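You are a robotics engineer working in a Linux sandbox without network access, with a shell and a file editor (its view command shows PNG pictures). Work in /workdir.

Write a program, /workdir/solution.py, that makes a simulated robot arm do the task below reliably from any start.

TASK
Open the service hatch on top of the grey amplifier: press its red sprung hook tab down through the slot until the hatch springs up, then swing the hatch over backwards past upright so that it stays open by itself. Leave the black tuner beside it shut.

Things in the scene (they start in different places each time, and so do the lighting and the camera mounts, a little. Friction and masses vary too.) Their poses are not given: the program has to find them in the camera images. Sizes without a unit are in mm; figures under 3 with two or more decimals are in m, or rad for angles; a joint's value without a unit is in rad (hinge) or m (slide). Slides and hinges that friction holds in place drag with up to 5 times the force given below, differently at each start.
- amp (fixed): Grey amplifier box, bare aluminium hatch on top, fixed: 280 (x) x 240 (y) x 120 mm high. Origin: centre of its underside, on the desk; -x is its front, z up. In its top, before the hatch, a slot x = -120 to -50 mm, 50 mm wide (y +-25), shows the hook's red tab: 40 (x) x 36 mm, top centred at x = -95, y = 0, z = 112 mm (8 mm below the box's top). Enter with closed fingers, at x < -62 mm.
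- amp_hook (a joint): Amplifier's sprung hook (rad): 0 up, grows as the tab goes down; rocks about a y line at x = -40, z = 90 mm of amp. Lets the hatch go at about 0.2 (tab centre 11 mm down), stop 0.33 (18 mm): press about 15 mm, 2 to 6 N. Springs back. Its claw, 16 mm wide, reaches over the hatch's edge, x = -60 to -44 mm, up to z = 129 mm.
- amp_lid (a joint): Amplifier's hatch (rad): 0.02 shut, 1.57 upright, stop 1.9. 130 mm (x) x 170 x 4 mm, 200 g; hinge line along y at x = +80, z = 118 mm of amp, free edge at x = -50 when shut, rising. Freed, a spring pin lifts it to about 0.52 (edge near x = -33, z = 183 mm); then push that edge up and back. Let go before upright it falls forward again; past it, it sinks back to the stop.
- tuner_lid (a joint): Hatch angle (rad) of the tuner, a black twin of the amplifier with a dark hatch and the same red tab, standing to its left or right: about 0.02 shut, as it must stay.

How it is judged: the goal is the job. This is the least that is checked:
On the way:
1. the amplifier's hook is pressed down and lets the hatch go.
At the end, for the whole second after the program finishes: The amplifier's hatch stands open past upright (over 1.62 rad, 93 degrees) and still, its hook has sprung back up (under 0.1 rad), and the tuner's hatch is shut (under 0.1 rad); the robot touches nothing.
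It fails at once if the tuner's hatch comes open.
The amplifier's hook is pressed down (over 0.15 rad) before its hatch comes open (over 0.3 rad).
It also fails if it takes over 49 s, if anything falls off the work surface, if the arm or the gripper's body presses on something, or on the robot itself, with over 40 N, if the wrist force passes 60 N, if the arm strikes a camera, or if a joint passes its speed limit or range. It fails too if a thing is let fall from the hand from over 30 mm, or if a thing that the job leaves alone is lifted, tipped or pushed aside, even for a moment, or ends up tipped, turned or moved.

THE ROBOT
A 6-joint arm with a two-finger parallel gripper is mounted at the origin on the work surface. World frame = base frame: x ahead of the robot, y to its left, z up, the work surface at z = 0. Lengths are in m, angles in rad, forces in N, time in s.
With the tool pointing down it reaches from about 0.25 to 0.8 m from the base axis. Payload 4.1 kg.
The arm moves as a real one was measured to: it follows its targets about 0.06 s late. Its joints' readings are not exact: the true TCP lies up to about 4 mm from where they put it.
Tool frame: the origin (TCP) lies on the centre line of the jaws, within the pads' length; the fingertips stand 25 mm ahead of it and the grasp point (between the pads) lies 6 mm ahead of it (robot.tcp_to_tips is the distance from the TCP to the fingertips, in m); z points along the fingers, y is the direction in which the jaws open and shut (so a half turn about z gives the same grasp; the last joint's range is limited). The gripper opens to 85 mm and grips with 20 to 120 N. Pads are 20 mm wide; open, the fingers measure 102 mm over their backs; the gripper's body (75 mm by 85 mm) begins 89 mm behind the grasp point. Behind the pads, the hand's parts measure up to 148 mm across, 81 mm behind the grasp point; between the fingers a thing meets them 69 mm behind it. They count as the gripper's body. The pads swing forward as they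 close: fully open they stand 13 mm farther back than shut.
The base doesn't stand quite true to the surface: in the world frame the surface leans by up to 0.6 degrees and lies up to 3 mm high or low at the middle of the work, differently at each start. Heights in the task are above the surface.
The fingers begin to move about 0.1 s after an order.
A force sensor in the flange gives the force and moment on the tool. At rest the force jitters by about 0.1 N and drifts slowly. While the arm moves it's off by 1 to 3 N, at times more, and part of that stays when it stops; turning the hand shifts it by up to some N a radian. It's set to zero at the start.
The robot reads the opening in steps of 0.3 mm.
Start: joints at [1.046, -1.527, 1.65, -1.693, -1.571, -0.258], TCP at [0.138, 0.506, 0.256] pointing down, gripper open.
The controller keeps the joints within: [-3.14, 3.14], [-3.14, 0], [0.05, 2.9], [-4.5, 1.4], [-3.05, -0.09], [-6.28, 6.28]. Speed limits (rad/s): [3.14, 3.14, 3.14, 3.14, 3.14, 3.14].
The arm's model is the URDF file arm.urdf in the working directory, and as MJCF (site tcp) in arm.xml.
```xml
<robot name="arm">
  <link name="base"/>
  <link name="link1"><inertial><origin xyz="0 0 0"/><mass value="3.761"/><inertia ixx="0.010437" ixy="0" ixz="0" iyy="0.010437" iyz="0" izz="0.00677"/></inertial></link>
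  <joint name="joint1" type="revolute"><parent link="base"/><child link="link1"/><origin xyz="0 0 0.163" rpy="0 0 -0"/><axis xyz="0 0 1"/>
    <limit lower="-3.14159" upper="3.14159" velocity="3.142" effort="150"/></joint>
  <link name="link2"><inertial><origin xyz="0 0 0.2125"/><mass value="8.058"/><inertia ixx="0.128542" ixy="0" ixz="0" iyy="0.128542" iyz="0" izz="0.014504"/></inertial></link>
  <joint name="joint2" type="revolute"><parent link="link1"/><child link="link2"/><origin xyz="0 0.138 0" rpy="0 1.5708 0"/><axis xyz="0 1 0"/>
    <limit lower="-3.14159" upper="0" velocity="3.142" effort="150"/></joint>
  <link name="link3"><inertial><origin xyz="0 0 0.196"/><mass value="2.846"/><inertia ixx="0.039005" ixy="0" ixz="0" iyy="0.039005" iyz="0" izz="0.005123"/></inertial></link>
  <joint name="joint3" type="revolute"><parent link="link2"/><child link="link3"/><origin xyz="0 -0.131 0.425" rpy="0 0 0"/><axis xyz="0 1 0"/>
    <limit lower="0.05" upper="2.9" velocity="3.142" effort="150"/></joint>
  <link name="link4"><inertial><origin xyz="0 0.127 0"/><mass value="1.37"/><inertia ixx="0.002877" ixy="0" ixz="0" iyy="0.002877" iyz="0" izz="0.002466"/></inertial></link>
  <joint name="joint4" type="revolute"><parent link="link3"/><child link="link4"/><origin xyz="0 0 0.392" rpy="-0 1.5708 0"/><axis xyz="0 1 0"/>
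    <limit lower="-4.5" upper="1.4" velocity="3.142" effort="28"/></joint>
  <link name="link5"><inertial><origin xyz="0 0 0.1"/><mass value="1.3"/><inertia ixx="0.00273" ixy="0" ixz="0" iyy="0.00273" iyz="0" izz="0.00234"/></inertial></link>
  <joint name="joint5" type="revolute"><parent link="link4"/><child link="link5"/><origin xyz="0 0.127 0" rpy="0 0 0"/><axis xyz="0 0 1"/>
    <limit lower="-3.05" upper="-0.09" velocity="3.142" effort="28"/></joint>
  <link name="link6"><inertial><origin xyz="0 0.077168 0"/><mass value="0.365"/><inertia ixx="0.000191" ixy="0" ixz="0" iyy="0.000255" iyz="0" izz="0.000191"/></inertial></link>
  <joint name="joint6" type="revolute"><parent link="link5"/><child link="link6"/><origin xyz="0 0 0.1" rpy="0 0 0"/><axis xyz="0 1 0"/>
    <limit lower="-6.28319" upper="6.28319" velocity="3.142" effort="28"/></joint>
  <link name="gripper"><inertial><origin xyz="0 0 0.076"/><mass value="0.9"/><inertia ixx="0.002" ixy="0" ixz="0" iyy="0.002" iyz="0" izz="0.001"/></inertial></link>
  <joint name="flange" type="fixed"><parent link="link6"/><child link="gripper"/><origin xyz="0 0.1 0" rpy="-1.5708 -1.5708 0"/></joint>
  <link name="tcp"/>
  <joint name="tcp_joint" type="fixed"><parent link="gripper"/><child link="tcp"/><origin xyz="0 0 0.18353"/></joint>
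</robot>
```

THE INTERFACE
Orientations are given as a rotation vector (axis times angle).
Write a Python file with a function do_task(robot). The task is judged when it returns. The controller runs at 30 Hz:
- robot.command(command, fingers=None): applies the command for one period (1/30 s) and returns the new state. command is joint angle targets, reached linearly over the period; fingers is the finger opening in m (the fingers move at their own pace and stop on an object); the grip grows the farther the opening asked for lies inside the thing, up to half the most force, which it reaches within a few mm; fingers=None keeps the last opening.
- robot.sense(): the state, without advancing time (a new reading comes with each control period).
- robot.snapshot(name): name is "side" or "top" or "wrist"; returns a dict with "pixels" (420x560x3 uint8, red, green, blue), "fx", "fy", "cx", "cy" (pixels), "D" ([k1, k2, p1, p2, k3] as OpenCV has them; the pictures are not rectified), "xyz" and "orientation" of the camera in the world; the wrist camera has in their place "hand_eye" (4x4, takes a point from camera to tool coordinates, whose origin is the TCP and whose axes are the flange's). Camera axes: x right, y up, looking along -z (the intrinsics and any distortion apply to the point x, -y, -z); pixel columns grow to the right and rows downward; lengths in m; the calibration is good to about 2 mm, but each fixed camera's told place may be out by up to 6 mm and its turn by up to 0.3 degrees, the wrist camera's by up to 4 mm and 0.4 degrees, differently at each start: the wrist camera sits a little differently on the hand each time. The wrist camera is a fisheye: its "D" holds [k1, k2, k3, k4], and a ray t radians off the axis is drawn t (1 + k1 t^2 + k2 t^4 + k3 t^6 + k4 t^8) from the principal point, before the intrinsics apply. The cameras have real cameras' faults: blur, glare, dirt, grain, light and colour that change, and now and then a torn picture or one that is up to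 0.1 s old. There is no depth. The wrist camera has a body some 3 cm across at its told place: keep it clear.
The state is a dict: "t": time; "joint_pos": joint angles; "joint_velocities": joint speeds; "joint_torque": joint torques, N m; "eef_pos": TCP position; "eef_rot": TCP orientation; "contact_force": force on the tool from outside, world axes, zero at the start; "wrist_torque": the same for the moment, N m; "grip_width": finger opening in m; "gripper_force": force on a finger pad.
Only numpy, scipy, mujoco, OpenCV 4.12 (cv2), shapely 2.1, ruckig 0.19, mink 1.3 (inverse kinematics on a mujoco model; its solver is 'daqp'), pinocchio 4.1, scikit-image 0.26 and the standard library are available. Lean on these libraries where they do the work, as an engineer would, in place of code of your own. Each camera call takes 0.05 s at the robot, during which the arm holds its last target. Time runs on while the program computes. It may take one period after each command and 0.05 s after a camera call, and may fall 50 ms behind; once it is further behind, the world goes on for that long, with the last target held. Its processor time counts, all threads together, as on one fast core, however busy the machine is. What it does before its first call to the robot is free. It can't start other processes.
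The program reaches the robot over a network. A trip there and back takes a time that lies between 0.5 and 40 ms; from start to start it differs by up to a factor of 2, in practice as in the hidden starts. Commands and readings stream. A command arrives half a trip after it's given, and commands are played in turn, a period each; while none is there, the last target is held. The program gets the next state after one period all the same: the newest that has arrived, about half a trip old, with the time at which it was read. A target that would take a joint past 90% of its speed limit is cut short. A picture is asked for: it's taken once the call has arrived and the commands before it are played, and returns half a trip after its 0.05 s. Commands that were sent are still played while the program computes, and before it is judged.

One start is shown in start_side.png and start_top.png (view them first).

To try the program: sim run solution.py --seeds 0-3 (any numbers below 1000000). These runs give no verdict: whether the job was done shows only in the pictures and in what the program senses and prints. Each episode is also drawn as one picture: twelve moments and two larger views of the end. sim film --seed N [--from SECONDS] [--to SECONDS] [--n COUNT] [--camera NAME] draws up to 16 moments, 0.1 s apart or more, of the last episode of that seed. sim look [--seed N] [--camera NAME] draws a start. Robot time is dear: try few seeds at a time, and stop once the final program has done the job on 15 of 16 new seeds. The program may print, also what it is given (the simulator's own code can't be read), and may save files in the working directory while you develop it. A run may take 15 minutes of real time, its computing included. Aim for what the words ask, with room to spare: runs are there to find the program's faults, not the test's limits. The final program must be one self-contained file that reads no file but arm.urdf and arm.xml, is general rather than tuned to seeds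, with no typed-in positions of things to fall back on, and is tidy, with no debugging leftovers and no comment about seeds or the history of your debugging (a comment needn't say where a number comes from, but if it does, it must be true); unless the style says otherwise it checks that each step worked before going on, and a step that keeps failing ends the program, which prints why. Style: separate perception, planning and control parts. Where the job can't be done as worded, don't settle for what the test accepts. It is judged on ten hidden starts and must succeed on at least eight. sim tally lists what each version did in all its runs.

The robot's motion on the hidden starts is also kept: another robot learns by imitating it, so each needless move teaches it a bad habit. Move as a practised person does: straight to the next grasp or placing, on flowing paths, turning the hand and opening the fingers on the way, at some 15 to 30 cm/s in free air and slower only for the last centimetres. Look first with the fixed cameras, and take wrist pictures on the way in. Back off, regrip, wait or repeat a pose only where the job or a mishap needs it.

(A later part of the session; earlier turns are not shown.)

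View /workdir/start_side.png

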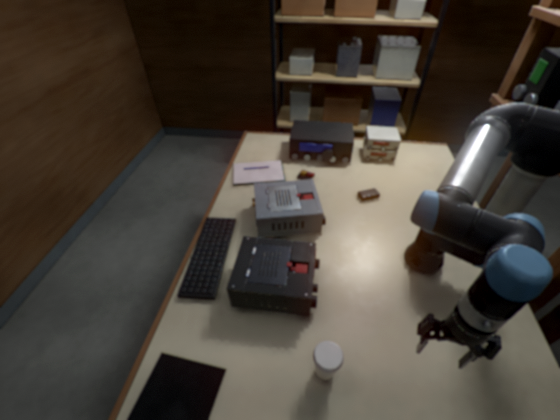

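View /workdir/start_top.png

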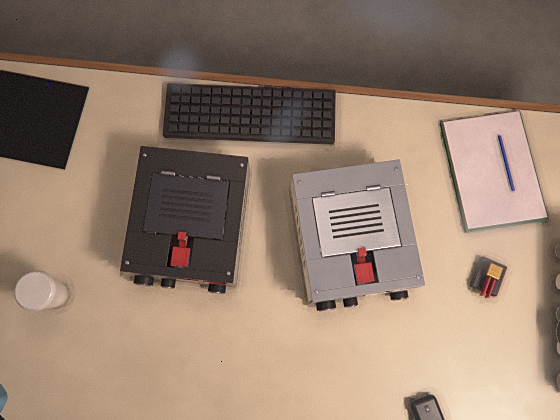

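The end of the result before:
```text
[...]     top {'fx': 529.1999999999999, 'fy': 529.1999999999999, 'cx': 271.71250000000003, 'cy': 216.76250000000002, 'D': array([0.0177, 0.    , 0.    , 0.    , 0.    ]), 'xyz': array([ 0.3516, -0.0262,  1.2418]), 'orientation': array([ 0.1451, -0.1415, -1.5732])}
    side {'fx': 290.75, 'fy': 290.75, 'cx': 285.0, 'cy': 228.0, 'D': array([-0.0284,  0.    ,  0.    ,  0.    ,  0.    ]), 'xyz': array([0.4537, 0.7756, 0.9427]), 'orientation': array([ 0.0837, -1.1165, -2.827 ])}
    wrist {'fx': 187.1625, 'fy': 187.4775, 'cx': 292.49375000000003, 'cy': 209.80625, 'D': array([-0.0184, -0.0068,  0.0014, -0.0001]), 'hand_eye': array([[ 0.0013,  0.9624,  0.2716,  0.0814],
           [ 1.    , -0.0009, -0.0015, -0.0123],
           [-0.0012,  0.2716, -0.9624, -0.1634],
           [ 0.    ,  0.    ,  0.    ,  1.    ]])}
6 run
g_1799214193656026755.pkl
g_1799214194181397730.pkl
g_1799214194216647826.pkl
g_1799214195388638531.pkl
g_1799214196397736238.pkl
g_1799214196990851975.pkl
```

```bash
cd /workdir; cat > ortho.py <<'E'
import pickle,glob,cv2,numpy as np
from scipy.spatial.transform import Rotation as R
out=[]
for f in sorted(glob.glob('data/g_*')):
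    d=pickle.load(open(f,'rb'))['top']
    xs=np.arange(0.85,0.3,-0.001); ys=np.arange(0.45,-0.45,-0.001)
    X,Y=np.meshgrid(xs,ys,indexing='ij')
    P=np.stack([X,Y,X*0+0.12],-1).reshape(-1,3)
    c=(P-d['xyz'])@R.from_rotvec(d['orientation']).as_matrix()*[1,-1,-1]
    x=c[:,:2]/c[:,2:]; x*=1+d['D'][0]*(x**2).sum(1,keepdims=True)
    uv=(x*[d['fx'],d['fy']]+[d['cx'],d['cy']]).reshape(*X.shape,2).astype('f')
    out.append(cv2.remap(d['pixels'][...,::-1],uv,None,cv2.INTER_CUBIC))
cv2.imwrite('m.png',np.vstack([np.hstack(out[i:i+2]) for i in (0,2,4)]))
E
python ortho.py
```

View /workdir/m.png

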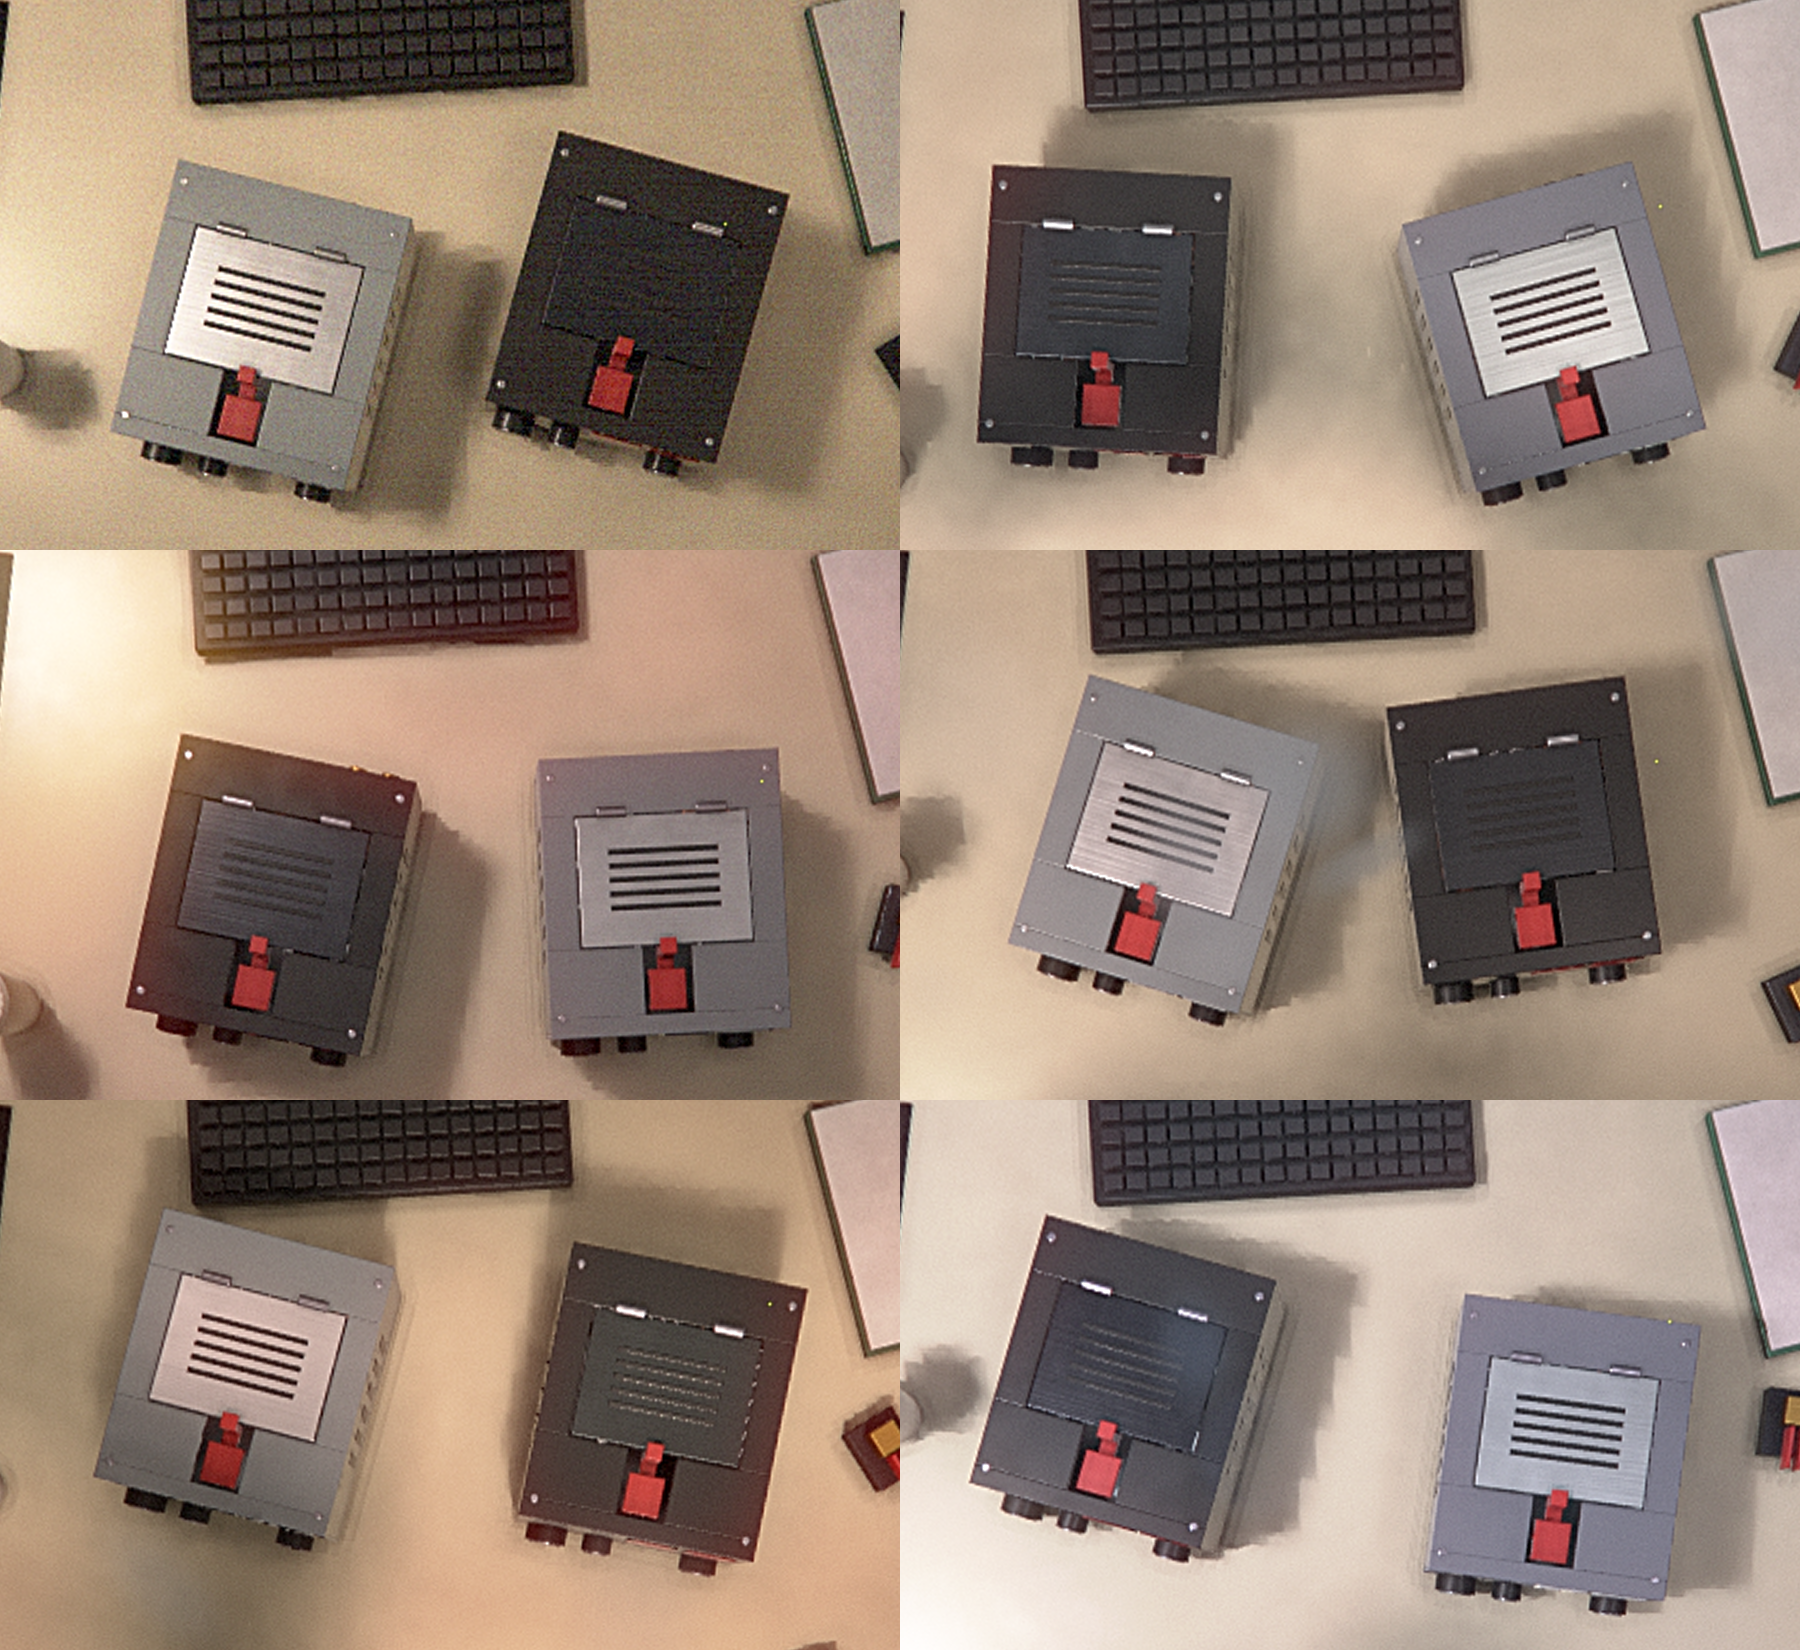

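```bash
cd /workdir; cat > p1.py <<'E'
"""Opens the amplifier's service hatch: press the red hook tab, then swing the hatch past upright.

Three parts: perception (pictures -> poses), planning (poses -> timed fingertip paths) and control
(paths -> joint targets, under a force guard). do_task strings them together and checks each step.
Lengths are in m, angles in rad. "Amp frame": origin under the amplifier's centre, -x its front.
"""
from dataclasses import dataclass, replace

import cv2
import mink
import mujoco
import numpy as np
from ruckig import InputParameter, Ruckig, Trajectory
from scipy.interpolate import CubicSpline, PchipInterpolator
from scipy.optimize import least_squares
from scipy.spatial.transform import Rotation

cv2.setNumThreads(1)

PERIOD = 1 / 30

# The amplifier, in the amp frame.
BOX_TOP = 0.120
TAB = np.array([-0.095, 0.0, 0.112])
HINGE = np.array([0.080, 0.0, 0.118])
HATCH_LENGTH, HATCH_HALF_WIDTH, HATCH_HALF_THICKNESS = 0.130, 0.085, 0.002
HATCH_SHUT, HATCH_STOP = 0.02, 1.9
VENT_RADII = 0.036 + 0.014 * np.arange(5)  # dark stripes on the hatch, measured in top pictures
VENT_HALF_LENGTH, VENT_HALF_WIDTH = 0.055, 0.0025


class StepFailed(Exception):
    """A step of the job did not work and cannot be put right."""


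@dataclass(frozen=True)
class BoxPose:
    """Where the amplifier (or its twin) stands in the world."""
    x: float
    y: float
    z: float
    yaw: float

    def to_world(self, points):
        c, s = np.cos(self.yaw), np.sin(self.yaw)
        return np.asarray(points) @ [[c, s, 0], [-s, c, 0], [0, 0, 1]] + [self.x, self.y, self.z]


def hatch_point(angle, radius, y=0.0, above=0.0):
    """Amp-frame point of the hatch: `radius` from the hinge, `above` its mid-plane."""
    c, s = np.cos(angle), np.sin(angle)
    return HINGE + np.stack(np.broadcast_arrays(above * s - radius * c, y, above * c + radius * s), -1)


# ---------------------------------------------------------------------------------- perception

class View:
    """One picture, with the camera's place in the world and its lens model."""

    def __init__(self, shot, state=None):
        self.shot = shot
        self.fisheye = "hand_eye" in shot
        if self.fisheye:
            tool = Rotation.from_rotvec(state["eef_rot"]).as_matrix()
            hand_eye = np.asarray(shot["hand_eye"])
            self.origin = state["eef_pos"] + tool @ hand_eye[:3, 3]
            axes = tool @ hand_eye[:3, :3]
        else:
            self.origin = np.asarray(shot["xyz"])
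            axes = Rotation.from_rotvec(shot["orientation"]).as_matrix()
        self.axes = axes * [1, -1, -1]
        self.matrix = np.array([[shot["fx"], 0, shot["cx"]], [0, shot["fy"], shot["cy"]], [0, 0, 1.0]])
        self.distortion = np.asarray(shot["D"], float)
        rgb = cv2.GaussianBlur(np.asarray(shot["pixels"], np.float32), (0, 0), 0.7)
        self.brightness = np.log(cv2.cvtColor(rgb, cv2.COLOR_RGB2GRAY) + 12)
        self.redness = (rgb[..., 0] - np.maximum(rgb[..., 1], rgb[..., 2])) / (rgb[..., 0] + 25)

    def project(self, points):
        """Pixels of world points, in an array of any shape."""
        local = ((points - self.origin) @ self.axes).reshape(-1, 1, 3)
        lens = cv2.fisheye if self.fisheye else cv2
        pixels, _ = lens.projectPoints(local, np.zeros(3), np.zeros(3), self.matrix, self.distortion)
        return pixels.reshape(*points.shape[:-1], 2)

    def on_plane(self, pixel, height):
        """The world point at `height` that a fixed camera shows at `pixel`."""
        ideal = cv2.undistortPoints(np.array([[pixel]], float), self.matrix, self.distortion)
        ray = self.axes @ [*ideal.ravel(), 1.0]
        return self.origin + ray * (height - self.origin[2]) / ray[2]


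def sample(image, pixels):
    """Interpolated image values at an (n, m, 2) array of pixels."""
    return cv2.remap(image, pixels.astype(np.float32), None, cv2.INTER_LINEAR,
                     borderMode=cv2.BORDER_REPLICATE)
E
cat > t.py <<'E'
from p1 import *
import pickle,glob,time
acc=[]
for f in sorted(glob.glob('data/g_*')):
    v=View(pickle.load(open(f,'rb'))['top'])
    n,l,st,c=cv2.connectedComponentsWithStats((v.redness>0.33).astype('uint8'))
    print([(st[i,4],v.on_plane(c[i],.112).round(3)[:2]) for i in range(1,n) if st[i,4]>60])
    acc.append(np.clip(v.redness*400,0,255))
cv2.imwrite('m.png',np.vstack([np.hstack(acc[:3]),np.hstack(acc[3:])]))
E
python t.py
```

View /workdir/m.png

```text
[(np.int32(570), array([ 0.472, -0.164])), (np.int32(261), array([ 0.468, -0.493])), (np.int32(524), array([0.441, 0.211]))]
[(np.int32(113), array([0.657, 0.487])), (np.int32(245), array([ 0.484, -0.466])), (np.int32(506), array([0.456, 0.252])), (np.int32(539), array([ 0.442, -0.228]))]
[(np.int32(961), array([ 0.788, -0.055])), (np.int32(275), array([0.616, 0.07 ])), (np.int32(374), array([0.405, 0.297])), (np.int32(294), array([ 0.459, -0.459])), (np.int32(531), array([0.422, 0.198])), (np.int32(518), array([ 0.421, -0.218])), (np.int32(109), array([ 0.353, -0.131]))]
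[(np.int32(525), array([ 0.485, -0.186])), (np.int32(521), array([0.473, 0.213])), (np.int32(247), array([ 0.375, -0.474]))]
[(np.int32(795), array([ 0.496, -0.439])), (np.int32(505), array([0.496, 0.228])), (np.int32(639), array([ 0.464, -0.198])), (np.int32(108), array([ 0.415, -0.304])), (np.int32(137), array([ 0.417, -0.096])), (np.int32(139), array([ 0.388, -0.254])), (np.int32(858), array([ 0.252, -0.374]))]
[(np.int32(485), array([0.487, 0.252])), (np.int32(206), array([ 0.505, -0.446])), (np.int32(473), array([ 0.418, -0.203]))]
[ WARN:0@0.661] global loadsave.cpp:1063 imwrite_ Unsupported depth image for selected encoder is fallbacked to CV_8U.
```

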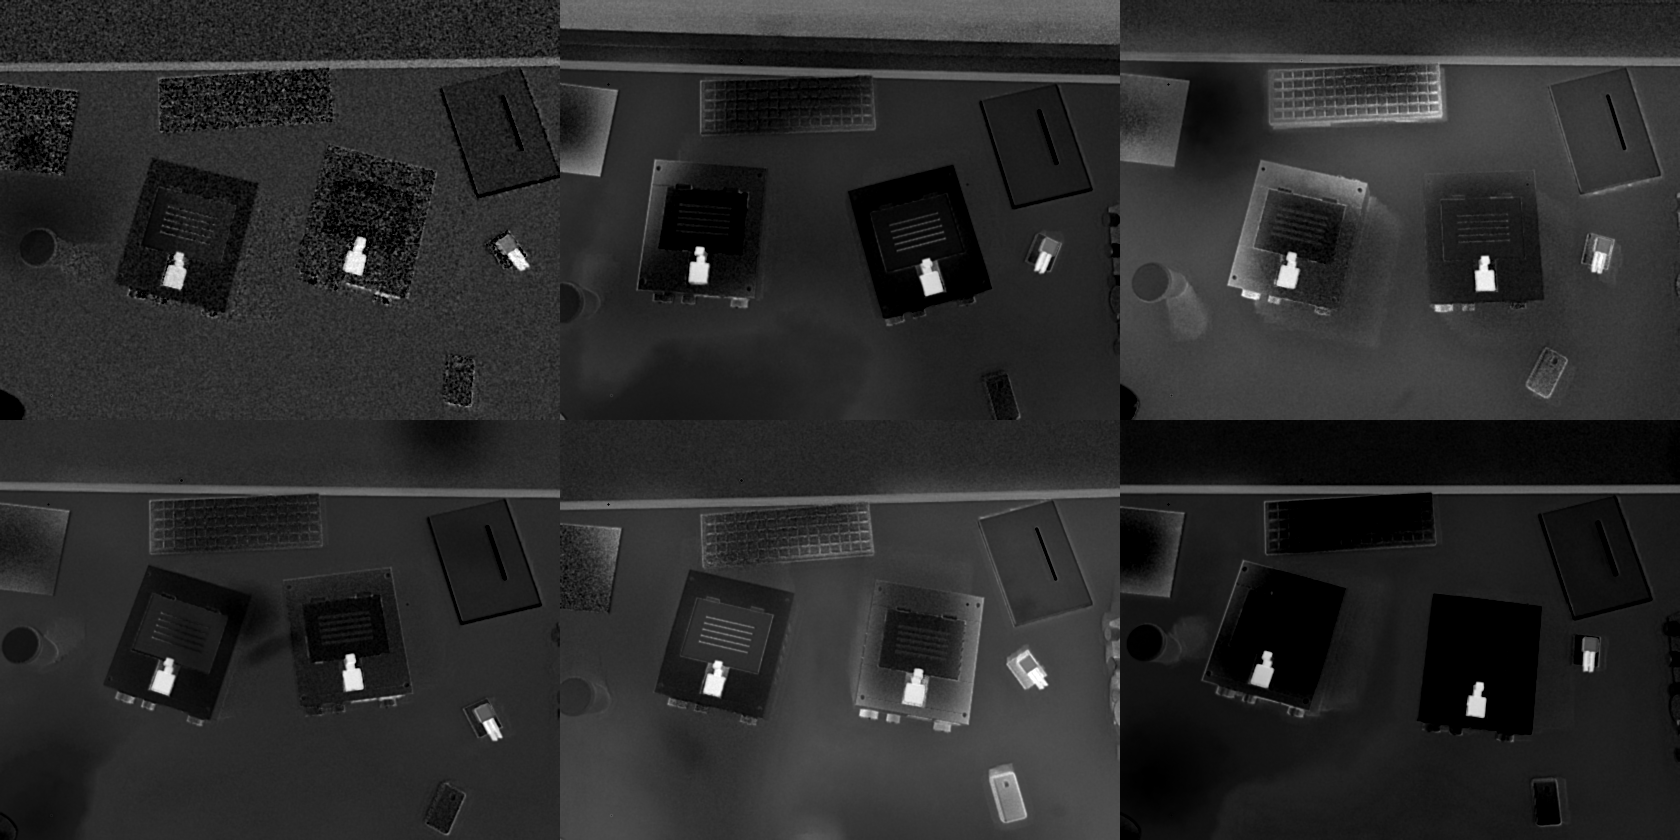

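```bash
cd /workdir; python - <<'E'
s=open('p1.py').read()
s=s.replace("""        self.redness = (rgb[..., 0] - np.maximum(rgb[..., 1], rgb[..., 2])) / (rgb[..., 0] + 25)
""","""        self.redness = rgb[..., 0] - np.maximum(rgb[..., 1], rgb[..., 2])
""")
s+='''

def rectangle_edges(corner, first, second, bright_inside, skip=()):
    """Points along a rectangle's sides and their directions to the brighter side: (n, 2, 3).

    `corner(a, b)` places the rectangle's coordinates in the amp frame; `first` and `second` are
    their ranges. Sides 0 and 1 bound the first coordinate, sides 2 and 3 the second.
    """
    edges = []
    for side in set(range(4)) - set(skip):
        across, along = (first, second) if side < 2 else (second, first)
        count = max(1, round((along[1] - along[0]) / 0.012))
        spots = along[0] + (along[1] - along[0]) * (np.arange(count) + 0.5) / count
        level = across[side % 2]
        shift = 1.0 if (side % 2 == 0) == bright_inside else -1.0
        place = corner if side < 2 else lambda a, b: corner(b, a)
        points = place(level, spots)
        edges.append(np.stack([points, place(level + shift, spots) - points], 1))
    return np.concatenate(edges)


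def level_plane(z):
    return lambda x, y: np.stack(np.broadcast_arrays(x, y, z), -1)


def vent_edges(angle):
    face = lambda radius, y: hatch_point(angle, radius, y, HATCH_HALF_THICKNESS)
    return np.concatenate([
        rectangle_edges(face, (r - VENT_HALF_WIDTH, r + VENT_HALF_WIDTH),
                        (-VENT_HALF_LENGTH, VENT_HALF_LENGTH), False) for r in VENT_RADII])


def outline_edges(angle, skip):
    face = lambda radius, y: hatch_point(angle, radius, y, HATCH_HALF_THICKNESS)
    return rectangle_edges(face, (0, HATCH_LENGTH), (-HATCH_HALF_WIDTH, HATCH_HALF_WIDTH), True, skip)


SHUT_EDGES = np.concatenate([
    vent_edges(HATCH_SHUT), outline_edges(HATCH_SHUT, skip=[0]),
    rectangle_edges(level_plane(BOX_TOP), (-0.120, -0.050), (-0.025, 0.025), False, skip=[1])])


def match_edges(view, points, normals, reach):
    """Finds the dark-to-bright step nearest each model edge: pixel, direction, step height."""
    pixels = view.project(points)
    along = view.project(points + 0.001 * np.cross(normals, PLANE_UP)) - pixels
    across = view.project(points + 0.001 * normals) - pixels
    direction = along[:, ::-1] * [1, -1] / np.linalg.norm(along, axis=1, keepdims=True)
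    gain = (across * direction).sum(1) / 0.001
    offsets = np.linspace(-reach, reach, 41)[None] * gain[:, None]
    spots = pixels[:, None] + offsets[..., None] * direction[:, None]
    half = 0.75 * (direction * np.sign(gain)[:, None])[:, None]
    steps = sample(view.brightness, spots + half) - sample(view.brightness, spots - half)
    best = (steps * (1 - 0.3 * np.linspace(-1, 1, 41) ** 2)).argmax(1)
    rows = np.arange(len(best))
    return spots[rows, best], direction, steps[rows, best]


PLANE_UP = np.array([0.0, 0.0, 1.0])


def fit_box(view, pose, reaches, free_height=False):
    """Refines a pose on the shut hatch's edges. Returns it and the share of edges that agree."""
    points, normals = SHUT_EDGES[:, 0], SHUT_EDGES[:, 1]
    for reach in reaches:
        world = pose.to_world(points)
        found, direction, step = match_edges(view, world, pose.to_world(points + normals) - world, reach)
        seen = step > 0.08

        def moved(p, base=pose):
            return BoxPose(base.x + p[0], base.y + p[1], base.z + p[3] * free_height, base.yaw + p[2])

        def misfit(p):
            return ((view.project(moved(p).to_world(points)) - found) * direction).sum(1) * seen

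        fit = least_squares(misfit, np.zeros(4), loss="soft_l1", f_scale=0.5, x_scale=0.01, max_nfev=8)
        pose = moved(fit.x)
    return pose, np.mean(seen & (np.abs(fit.fun) < 1.0))


def hook_candidates(view):
    """World positions of red patches of about the hook's size."""
    red = cv2.morphologyEx(view.redness, cv2.MORPH_TOPHAT, np.ones((41, 41), np.uint8))
    red = cv2.GaussianBlur(red, (0, 0), 1.0)
    _, labels, stats, _ = cv2.connectedComponentsWithStats((red > 25).astype(np.uint8))
    for label in np.flatnonzero(stats[1:, cv2.CC_STAT_AREA] > 150) + 1:
        rows, columns = np.nonzero(labels == label)
        values = red[rows, columns]
        core = values > 0.5 * np.percentile(values, 90)
        yield view.on_plane((columns[core].mean(), rows[core].mean()), TAB[2])


def rough_pose(view, hook):
    """Turns the amplifier's pattern about a hook. Returns its best contrast and the pose there."""
    x, y = (g.ravel() for g in np.meshgrid(np.arange(-0.125, 0.135, 0.01), np.arange(-0.105, 0.11, 0.01)))
    hatch = (x > -0.05) & (x < 0.08) & (np.abs(y) < HATCH_HALF_WIDTH)
    vents = (x > -0.02) & (x < 0.05) & (np.abs(y) < VENT_HALF_LENGTH)
    slot = (x > -0.12) & (x < -0.05) & (np.abs(y) < 0.025)
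    pattern = 0.4 * hatch - 0.6 * vents - 1.0 * slot
    pattern -= pattern.mean()
    points = np.stack([x, y, np.full_like(x, BOX_TOP)], 1)
    poses = [BoxPose(hook[0] - HOOK_CENTRE * np.cos(yaw), hook[1] - HOOK_CENTRE * np.sin(yaw), 0.0, yaw)
             for yaw in np.radians(np.arange(-88, 90, 4))]
    values = sample(view.brightness, view.project(np.array([p.to_world(points) for p in poses])))
    values -= values.mean(1, keepdims=True)
    scores = values @ pattern / (np.linalg.norm(values, axis=1) * np.linalg.norm(pattern))
    return scores.max(), poses[scores.argmax()]
HOOK_CENTRE=-0.086
'''
open('p2.py','w').write(s)
E
cat > t.py <<'E'
from p2 import *
import pickle,glob,time
acc=[]
for f in sorted(glob.glob('data/g_*')):
    t=time.process_time()
    v=View(pickle.load(open(f,'rb'))['top']); best=None
    for h in hook_candidates(v):
        sc,p=rough_pose(v,h)
        p2,q=fit_box(v,p,(.006,.004,.003))
        print(h.round(3),round(sc,2),round(q,2),np.round([p2.x-p.x,p2.y-p.y,p2.yaw-p.yaw,p2.yaw],4))
        if best is None or q>best[0]: best=(q,p2)
    print(time.process_time()-t)
    X,Y=np.meshgrid(np.arange(.15,-.15,-.0005),np.arange(.15,-.15,-.0005),indexing='ij')
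    acc.append(sample(v.shot['pixels'][...,::-1].copy(),v.project(best[1].to_world(np.stack([X,Y,X*0+.121],-1)))))
m=np.mean(acc,0)
g=m.mean(2); print([(round(150-i/2,1),int(x)) for i,x in enumerate(g[:,230:270].mean(1)) if 130<i<420 and i%2==0])
print([(round(150-i/2,1),int(x)) for i,x in enumerate(g[266:272].mean(0)) if 110<i<490 and i%2==0])
cv2.imwrite('m.png',np.vstack([np.hstack(acc[:3]),np.hstack(acc[3:5]+[m.astype('uint8')])]))
E
python t.py
```

View /workdir/m.png

```text
[ 0.903 -0.481  0.112] 0.09 0.1 [-1.7000e-03  1.2000e-03 -6.7000e-03 -1.4728e+00]
[0.903 0.268 0.112] 0.05 0.05 [-0.0072  0.0015  0.0399  1.3664]
[ 0.72  -0.59   0.112] 0.16 0.09 [2.000e-03 5.000e-04 2.420e-02 1.211e+00]
[0.707 0.216 0.112] -0.02 0.03 [-0.0443  0.0029  0.0663  1.6022]
[ 0.655 -0.523  0.112] 0.06 0.08 [-0.0009  0.0033 -0.0088  0.4101]
[ 0.652 -0.371  0.112] 0.03 0.07 [ 0.0013 -0.0046  0.0708  0.2803]
[ 0.571 -0.467  0.112] -0.05 0.07 [ 3.0000e-04  3.2000e-03  3.7400e-02 -1.4287e+00]
[ 0.472 -0.164  0.112] 0.2 0.25 [-2.0000e-03 -1.0000e-04  3.7900e-02  1.5738e+00]
[ 0.48  -0.485  0.112] 0.51 0.08 [-0.0018  0.0033  0.0045 -1.2521]
[0.442 0.211 0.112] 0.7 0.99 [ 0.0009  0.0026  0.034  -0.2453]
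0.42828657000000003
[0.897 0.515 0.112] 0.05 0.11 [-0.0045 -0.382  -0.019  -1.5549]
[0.897 0.118 0.112] -0.02 0.21 [-8.200e-03  4.000e-04  3.310e-02  1.569e+00]
[ 0.896 -0.45   0.112] 0.01 0.12 [-0.0077  0.0029  0.0232  1.5591]
[ 0.65  -0.509  0.112] 0.03 0.1 [ 0.0004  0.0047 -0.0708  0.3481]
[ 0.481 -0.466  0.112] 0.41 0.09 [ 0.0017  0.0015 -0.0276 -0.3069]
[0.457 0.251 0.112] 0.25 0.18 [ 2.3000e-03 -2.0000e-04 -3.1300e-02  1.5046e+00]
[ 0.442 -0.227  0.112] 0.66 0.99 [-0.0023  0.0053  0.0575  0.2669]
0.23040147700000024
[0.906 0.252 0.112] 0.05 0.04 [0.0061 0.0049 0.0462 1.5821]
[ 0.907 -0.529  0.112] 0.07 0.05 [ 1.0000e-04 -4.3000e-03  1.1400e-02  1.5473e+00]
[ 0.453 -0.459  0.112] 0.4 0.06 [ 0.0032  0.0012 -0.0041 -0.9815]
[0.422 0.197 0.112] 0.28 0.11 [-0.0022  0.0024 -0.0027  1.5332]
[ 0.421 -0.218  0.112] 0.71 0.99 [-0.0004  0.0044  0.049   0.049 ]
0.17298454799999963
[0.908 0.52  0.112] 0.07 0.07 [ 0.0042 -0.0053 -0.0822 -1.3389]
[0.906 0.113 0.112] 0.07 0.03 [-0.      0.0085  0.0303  0.3096]
[ 0.655 -0.522  0.112] 0.06 0.09 [-0.0008  0.0037 -0.0833  0.3355]
[ 0.486 -0.185  0.112] 0.22 0.11 [ 6.1000e-03 -1.4000e-03  6.9000e-02 -1.4669e+00]
[0.474 0.213 0.112] 0.72 0.99 [ 0.0024  0.0032  0.056  -0.2931]
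[ 0.378 -0.471  0.112] 0.45 0.07 [ 3.00e-04 -5.20e-03 -9.22e-02 -5.11e-01]
0.20264976999999984
[ 0.899 -0.521  0.112] 0.07 0.05 [ 0.0068  0.0021  0.015  -1.3813]
[0.902 0.13  0.112] 0.0 0.16 [-6.500e-03 -7.000e-04  2.710e-02  1.563e+00]
[0.902 0.513 0.112] 0.07 0.05 [ 7.9000e-03  6.6000e-03 -1.0000e-03 -1.3275e+00]
[0.496 0.228 0.112] 0.74 0.99 [-0.0003  0.002   0.0252 -0.254 ]
[ 0.466 -0.197  0.112] 0.28 0.2 [-0.0049  0.0036  0.0517  1.5876]
[ 0.481 -0.459  0.112] 0.36 0.08 [-0.0046 -0.0033 -0.0734 -0.4224]
0.18737737600000015
[ 0.903 -0.006  0.112] 0.22 0.05 [-0.0089  0.0115  0.0361  0.0361]
[ 0.626 -0.383  0.112] 0.28 0.05 [-0.002  -0.0016  0.0394 -0.1701]
[ 0.653 -0.52   0.112] 0.04 0.16 [-0.0013  0.0074 -0.1468  0.2721]
[ 0.505 -0.446  0.112] 0.39 0.11 [ 0.0024 -0.0009 -0.0212 -0.5099]
[0.488 0.251 0.112] 0.23 0.14 [-4.0000e-04  1.6000e-03 -1.9000e-02  1.5169e+00]
[ 0.419 -0.203  0.112] 0.7 0.99 [-0.0011  0.0009  0.0046 -0.1351]
0.1928748090000001
[(84.0, 127), (83.0, 120), (82.0, 101), (81.0, 85), (80.0, 95), (79.0, 128), (78.0, 158), (77.0, 173), (76.0, 176), (75.0, 175), (74.0, 174), (73.0, 175), (72.0, 176), (71.0, 175), (70.0, 175), (69.0, 176), (68.0, 175), (67.0, 175), (66.0, 174), (65.0, 173), (64.0, 174), (63.0, 174), (62.0, 175), (61.0, 175), (60.0, 175), (59.0, 176), (58.0, 177), (57.0, 177), (56.0, 177), (55.0, 176), (54.0, 176), (53.0, 178), (52.0, 180), (51.0, 183), (50.0, 187), (49.0, 190), (48.0, 176), (47.0, 137), (46.0, 89), (45.0, 55), (44.0, 41), (43.0, 48), (42.0, 80), (41.0, 130), (40.0, 172), (39.0, 188), (38.0, 192), (37.0, 193), (36.0, 195), (35.0, 193), (34.0, 174), (33.0, 132), (32.0, 85), (31.0, 53), (30.0, 42), (29.0, 49), (28.0, 85), (27.0, 137), (26.0, 175), (25.0, 189), (24.0, 192), (23.0, 194), (22.0, 196), (21.0, 196), (20.0, 178), (19.0, 132), (18.0, 83), (17.0, 54), (16.0, 41), (15.0, 53), (14.0, 90), (13.0, 143), (12.0, 182), (11.0, 193), (10.0, 195), (9.0, 196), (8.0, 197), (7.0, 194), (6.0, 170), (5.0, 126), (4.0, 79), (3.0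, 50), (2.0, 40), (1.0, 50), (0.0, 90), (-1.0, 144), (-2.0, 182), (-3.0, 196), (-4.0, 198), (-5.0, 196), (-6.0, 197), (-7.0, 197), (-8.0, 175), (-9.0, 124), (-10.0, 76), (-11.0, 49), (-12.0, 39), (-13.0, 53), (-14.0, 91), (-15.0, 146), (-16.0, 185), (-17.0, 195), (-18.0, 193), (-19.0, 190), (-20.0, 187), (-21.0, 185), (-22.0, 183), (-23.0, 182), (-24.0, 182), (-25.0, 183), (-26.0, 185), (-27.0, 186), (-28.0, 185), (-29.0, 183), (-30.0, 183), (-31.0, 183), (-32.0, 183), (-33.0, 183), (-34.0, 183), (-35.0, 184), (-36.0, 184), (-37.0, 184), (-38.0, 185), (-39.0, 185), (-40.0, 184), (-41.0, 184), (-42.0, 183), (-43.0, 183), (-44.0, 184), (-45.0, 187), (-46.0, 192), (-47.0, 196), (-48.0, 192), (-49.0, 165), (-50.0, 119), (-51.0, 80), (-52.0, 62), (-53.0, 64), (-54.0, 74), (-55.0, 82), (-56.0, 86), (-57.0, 88), (-58.0, 88), (-59.0, 88)]
[(94.0, 131), (93.0, 132), (92.0, 134), (91.0, 134), (90.0, 133), (89.0, 128), (88.0, 111), (87.0, 87), (86.0, 88), (85.0, 125), (84.0, 171), (83.0, 198), (82.0, 199), (81.0, 193), (80.0, 189), (79.0, 187), (78.0, 186), (77.0, 185), (76.0, 186), (75.0, 186), (74.0, 186), (73.0, 186), (72.0, 186), (71.0, 185), (70.0, 185), (69.0, 186), (68.0, 186), (67.0, 186), (66.0, 187), (65.0, 187), (64.0, 186), (63.0, 185), (62.0, 184), (61.0, 185), (60.0, 187), (59.0, 190), (58.0, 192), (57.0, 191), (56.0, 176), (55.0, 135), (54.0, 85), (53.0, 51), (52.0, 42), (51.0, 40), (50.0, 41), (49.0, 42), (48.0, 45), (47.0, 48), (46.0, 48), (45.0, 49), (44.0, 49), (43.0, 47), (42.0, 47), (41.0, 47), (40.0, 48), (39.0, 49), (38.0, 50), (37.0, 50), (36.0, 51), (35.0, 50), (34.0, 48), (33.0, 49), (32.0, 48), (31.0, 49), (30.0, 51), (29.0, 51), (28.0, 50), (27.0, 50), (26.0, 52), (25.0, 52), (24.0, 52), (23.0, 51), (22.0, 51), (21.0, 52), (20.0, 53), (19.0, 54), (18.0, 55), (17.0, 53), (16.0, 52), (15.0, 51), (14.0, 51), (13.0, 52), (12.0, 53), (11.0, 55), (10.0, 57), (9.0, 55), (8.0, 52), (7.0, 52), (6.0, 53), (5.0, 53), (4.0, 53), (3.0, 54), (2.0, 55), (1.0, 56),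 (0.0, 54), (-1.0, 52), (-2.0, 53), (-3.0, 54), (-4.0, 55), (-5.0, 58), (-6.0, 58), (-7.0, 57), (-8.0, 55), (-9.0, 53), (-10.0, 53), (-11.0, 54), (-12.0, 54), (-13.0, 54), (-14.0, 55), (-15.0, 55), (-16.0, 55), (-17.0, 55), (-18.0, 54), (-19.0, 54), (-20.0, 55), (-21.0, 55), (-22.0, 55), (-23.0, 55), (-24.0, 55), (-25.0, 56), (-26.0, 55), (-27.0, 53), (-28.0, 53), (-29.0, 54), (-30.0, 54), (-31.0, 55), (-32.0, 55), (-33.0, 55), (-34.0, 55), (-35.0, 55), (-36.0, 54), (-37.0, 55), (-38.0, 55), (-39.0, 55), (-40.0, 57), (-41.0, 57), (-42.0, 56), (-43.0, 55), (-44.0, 54), (-45.0, 53), (-46.0, 54), (-47.0, 54), (-48.0, 54), (-49.0, 53), (-50.0, 50), (-51.0, 47), (-52.0, 46), (-53.0, 54), (-54.0, 68), (-55.0, 109), (-56.0, 158), (-57.0, 179), (-58.0, 179), (-59.0, 177), (-60.0, 174), (-61.0, 172), (-62.0, 172), (-63.0, 172), (-64.0, 171), (-65.0, 171), (-66.0, 171), (-67.0, 171), (-68.0, 172), (-69.0, 172), (-70.0, 172), (-71.0, 172), (-72.0, 171), (-73.0, 172), (-74.0, 172), (-75.0, 172), (-76.0, 171), (-77.0, 171), (-78.0, 171), (-79.0, 172), (-80.0, 175), (-81.0, 178), (-82.0, 181), (-83.0, 173), (-84.0, 143), (-85.0, 107), (-86.0, 83), (-87.0, 80), (-88.0, 103), (-89.0, 125), (-90.0, 131), (-91.0, 130), (-92.0, 128), (-93.0, 128), (-94.0, 127)]
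```

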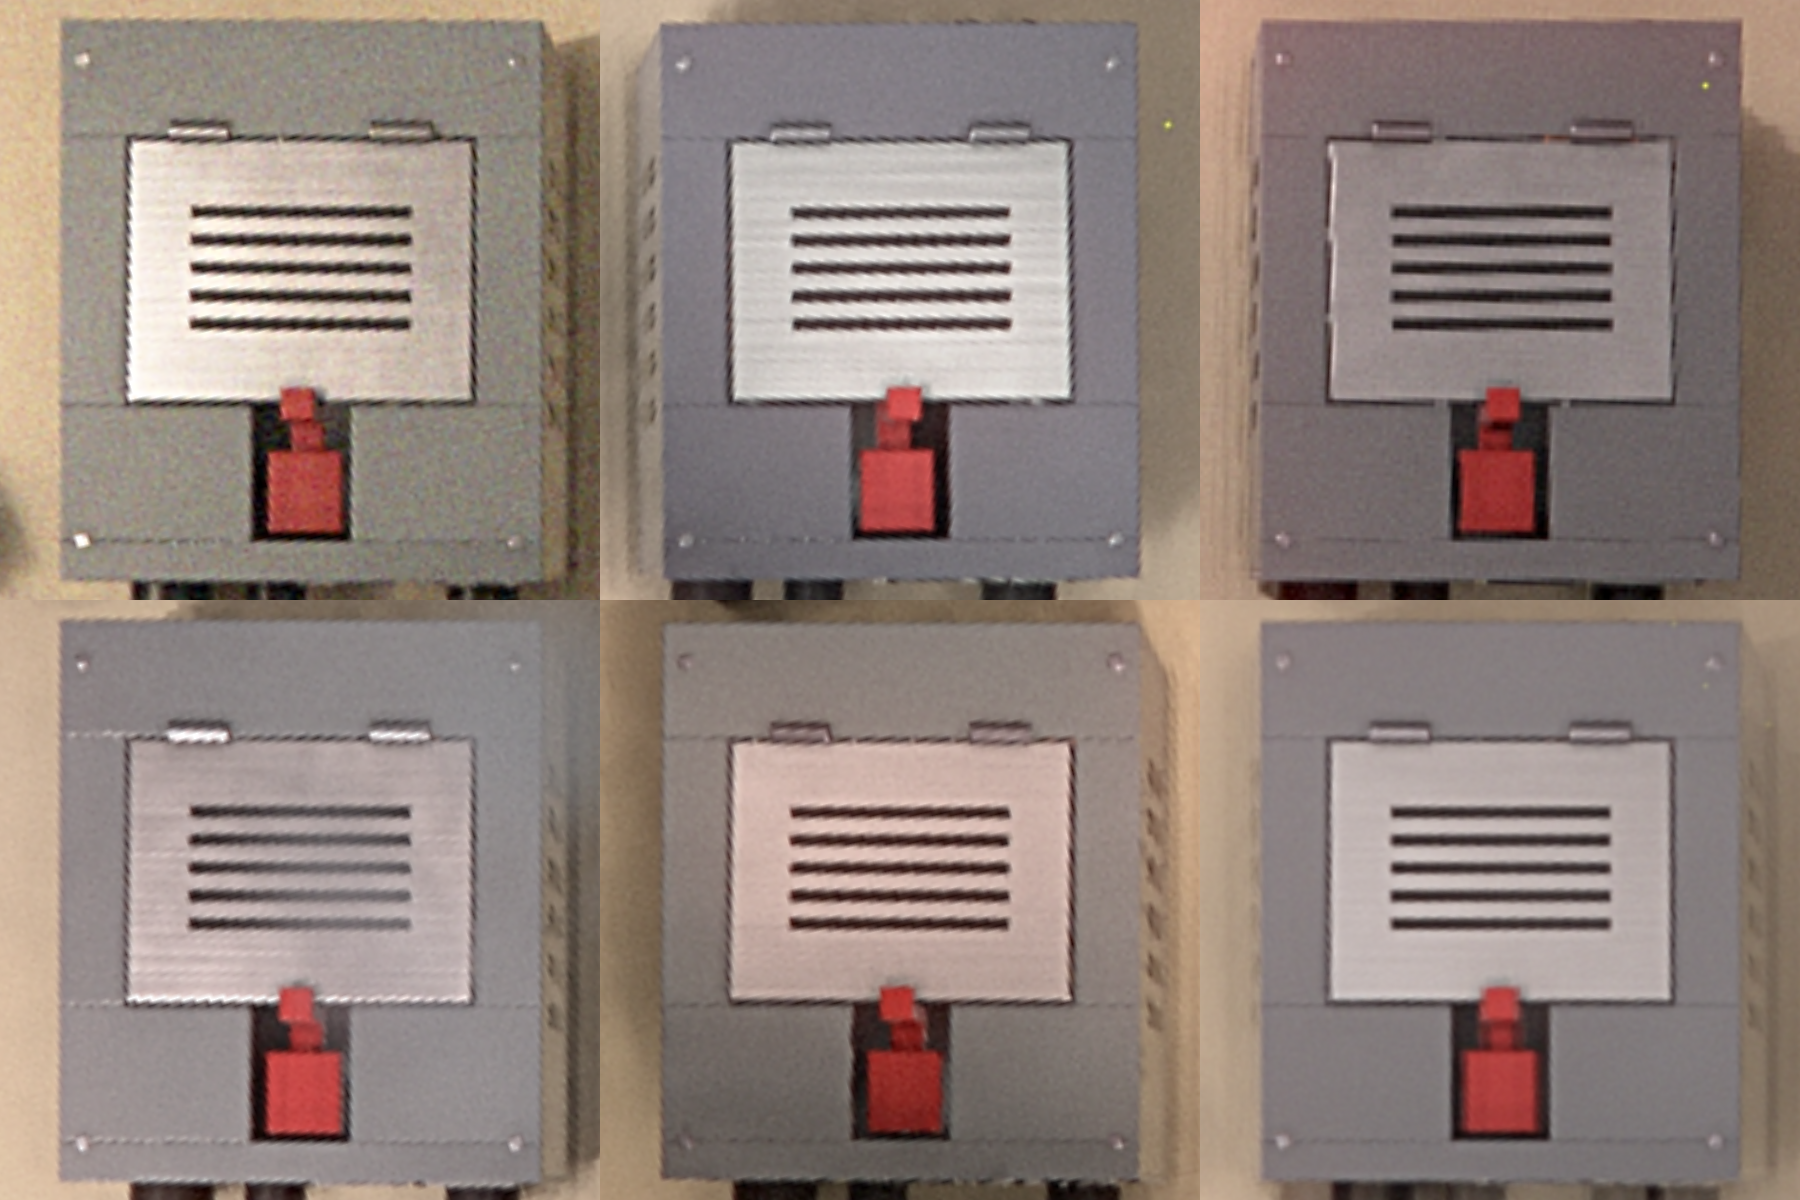

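```bash
cd /workdir; sed -i 's/VENT_HALF_WIDTH = 0.055, 0.0025/VENT_HALF_WIDTH = 0.055, 0.003/' p2.py; cp p2.py p3.py; cat >> p3.py <<'E'

def edge_scores(view, edges):
    """How well each of several sets of world edges, (sets, n, 2, 3), lies on dark-to-bright steps."""
    points, normals = edges[..., 0, :], edges[..., 1, :]
    steps = (sample(view.brightness, view.project(points + 0.002 * normals))
             - sample(view.brightness, view.project(points - 0.002 * normals)))
    return np.clip(steps / 0.3, -1, 1).mean(1)

def placed(edges, pose):
    world = pose.to_world(edges[..., 0, :])
    return np.stack([world, pose.to_world(edges[..., 0, :] + edges[..., 1, :]) - world], -2)

def refine(view, pose):
    for axis in ((1,0,0),(0,1,0),(1,0,0)):
        poses=[BoxPose(*pose.to_world(d*np.array(axis)),pose.yaw) for d in np.arange(-.02,.0201,.002)]
        pose=poses[edge_scores(view,np.array([placed(SHUT_EDGES,p) for p in poses])).argmax()]
    return fit_box(view,pose,(.005,.003),True)

DOWN = Rotation.from_euler("x", np.pi)

def timing(stops, accel=0.8, jerk=6.0):
    """Distances along a path, a period apart. `stops` lists (distance, top speed, speed there)."""
    samples, position, speed, clock = [], 0.0, 0.0, PERIOD
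    for distance, top_speed, end_speed in stops:
        leg, motion = InputParameter(1), Trajectory(1)
        leg.current_position, leg.current_velocity = [position], [speed]
        leg.target_position, leg.target_velocity = [distance], [end_speed]
        leg.max_velocity, leg.max_acceleration, leg.max_jerk = [top_speed], [accel], [jerk]
        Ruckig(1).calculate(leg, motion)
        while clock < motion.duration:
            samples.append(motion.at_time(clock)[0][0])
            clock += PERIOD
        position, speed, clock = distance, end_speed, clock - motion.duration
    return np.array(samples + [position])

class Path:
    def __init__(self, poses):
        poses=np.array(poses)
        knots=np.r_[0,np.cumsum(np.linalg.norm(np.diff(poses[:,:3],axis=0),axis=1))]
        self.at=PchipInterpolator(knots,poses); self.knots=knots; self.length=knots[-1]

class Arm:
    def __init__(self, robot):
        self.model = mujoco.MjModel.from_xml_path("arm.xml")
        self.config = mink.Configuration(self.model)
        self.task = mink.FrameTask("tcp", "site", position_cost=1.0, orientation_cost=1.0)
        self.robot = robot
        self.state = robot.sense()
        self.config.update(self.state["joint_pos"])
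        tool = Rotation.from_rotvec(self.state["eef_rot"]).as_matrix()
        self.pose = np.r_[self.tips(), np.arctan2(tool[1, 0], tool[0, 0]), 0.0]
    def tips(self):
        return self.state["eef_pos"] + Rotation.from_rotvec(self.state["eef_rot"]).apply([0, 0, self.robot.tcp_to_tips])
    def step(self, pose):
        tool = (Rotation.from_euler("ZY", [pose[3], -pose[4]]) * DOWN).as_matrix()
        tcp = pose[:3] - self.robot.tcp_to_tips * tool[:, 2]
        self.task.set_target(mink.SE3.from_rotation_and_translation(mink.SO3.from_matrix(tool), tcp))
        for _ in range(2):
            self.config.integrate_inplace(mink.solve_ik(self.config, [self.task], PERIOD, "daqp", damping=1e-8), PERIOD)
        self.state = self.robot.command(self.config.q, 0.0)
        self.pose = pose
    def follow(self,poses):
        for p in poses:
            self.step(p)
            if np.linalg.norm(self.state['contact_force'])>25: raise StepFailed('force')
    def look(self,name):
        shot=self.robot.snapshot(name); self.state=self.robot.sense()
        return View(shot,self.state)

def do_task(robot):
    arm=Arm(robot)
    v=arm.look('top')
    sc,p=max((rough_pose(v,h) for h in hook_candidates(v)),key=lambda r:r[0])
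    amp,q=fit_box(v,p,(.006,.004,.003)); print(amp,q)
    P=lambda x,z,t=0: np.r_[amp.to_world([x,0,z]),amp.yaw,t]
    hover=P(-.097,.155); s=arm.pose
    u=np.linspace(0,1,40)[:,None]
    c=hover.copy(); c[2]=s[2]
    path=Path((1-u)**3*s+3*u*(1-u)**2*(s+c)/2+3*u*u*(1-u)*c+u**3*hover)
    arm.follow(path.at(timing([(path.length,.3,0)])))
    arm.follow([hover]*2)
    a0=amp
    amp,q=refine(arm.look('wrist'),amp); print(amp,q)
    assert q>.5
    path=Path([arm.pose,P(-.097,.130),P(-.097,.088)])
    ps=path.at(timing([(path.knots[1]+.006,.1,.015),(path.length,.015,0)]))
    F=[]
    for p in ps:
        arm.step(p); f=arm.state['contact_force'][2]
        if arm.tips()[2]>amp.z+.119: F.append(f)
        elif f-np.mean(F[-5:])>8: break
    arm.look('wrist')
    arm.follow([arm.pose]*8)
    arm.look('wrist')
    W=[arm.pose,P(-.097,.125,0.0),P(-.085,.146,.15),P(-.06,.156,.33)]
    for a in np.linspace(.5,1.78,9):
        t=min(.55,.48+(a-.5)*.3)
        c=hatch_point(a,.112,0,-.002)-.011*np.array([np.cos(t),0,np.sin(t)])
        W.append(P(c[0],c[2],t))
    path=Path(W)
    arm.follow(path.at(timing([(path.length,.12,0)])))
    arm.look('wrist')
    path=Path([arm.pose,P(c[0]-.06,c[2]+.04,t)])
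    arm.follow(path.at(timing([(path.length,.2,0)])))
    for i in range(3):
        arm.look('wrist'); arm.follow([arm.pose]*6)
    arm.look('top');arm.look('side')
E
cat > wrap.py <<'E'

_task = do_task
def do_task(robot):
    import pickle, time
    log = dict(steps=[], shots=[])
    class W:
        tcp_to_tips = robot.tcp_to_tips
        def sense(s): return robot.sense()
        def command(s, q, fingers=None):
            r = robot.command(q, fingers); log['steps'].append((np.array(q), r)); return r
        def snapshot(s, n):
            r = robot.snapshot(n); log['shots'].append((n, r, robot.sense())); return r
    try: _task(W())
    finally:
        name=f'data/r_{time.time_ns()}.pkl'; print(name)
        pickle.dump(log, open(name, 'wb'))
E
cat p3.py wrap.py > dev.py; sim run dev.py --seeds 0-1
```

```text
seed 0: stopped at 4.91 s: the program stopped with an error, or used up its computing time (4.91 s, 0.05 s of it while the program computed)
  peaks (forces smoothed over 0.04 s; joint_speed as a share of its limit): {'wrist_N': 29.56, 'joint_speed': 0.21}
  printed:
    Traceback (most recent call last):
      File "/workdir/dev.py", line 323, in do_task
        try: _task(W())
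             ~~~~~^^^^^
      File "/workdir/dev.py", line 296, in do_task
        arm.follow([arm.pose]*8)
        ~~~~~~~~~~^^^^^^^^^^^^^^
      File "/workdir/dev.py", line 268, in follow
        if np.linalg.norm(self.state['contact_force'])>25: raise StepFailed('force')
                                                           ^^^^^^^^^^^^^^^^^^^^^^^^^
    program.StepFailed: force
    BoxPose(x=np.float64(0.5567730989015008), y=np.float64(0.18642337626119954), z=np.float64(0.0), yaw=np.float64(-0.29296189240555054)) 0.993421052631579
    BoxPose(x=np.float64(0.5520654800631392), y=np.float64(0.18857734186057798), z=np.float64(0.006392050420685854), yaw=np.float64(-0.28157026833389137)) 0.9671052631578947
    data/r_1799214428648208961.pkl
seed 1: stopped at 6.02 s: the program stopped with an error, or used up its computing time (6.02 s, 0.06 s of it while the program computed)
  peaks (forces smoothed over 0.04 s; joint_speed as a share of its limit): {'wrist_N': 26.46, 'joint_speed': 0.32}
  printed:
    Traceback (most recent call last):
      File "/workdir/dev.py", line 323, in do_task
        try: _task(W())
             ~~~~~^^^^^
      File "/workdir/dev.py", line 296, in do_task
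        arm.follow([arm.pose]*8)
        ~~~~~~~~~~^^^^^^^^^^^^^^
      File "/workdir/dev.py", line 268, in follow
        if np.linalg.norm(self.state['contact_force'])>25: raise StepFailed('force')
                                                           ^^^^^^^^^^^^^^^^^^^^^^^^^
    program.StepFailed: force
    BoxPose(x=np.float64(0.523817876068272), y=np.float64(-0.2037016922131589), z=np.float64(0.0), yaw=np.float64(0.26665370711897624)) 0.993421052631579
    BoxPose(x=np.float64(0.5258857439320211), y=np.float64(-0.20733695626340531), z=np.float64(0.002156747639175397), yaw=np.float64(0.2758846497620076)) 0.9671052631578947
    data/r_1799214429822944523.pkl
seed 0 drawn, picture: /workdir/pics/film_8_0.png
seed 1 drawn, picture: /workdir/pics/film_8_1.png
2 run
```

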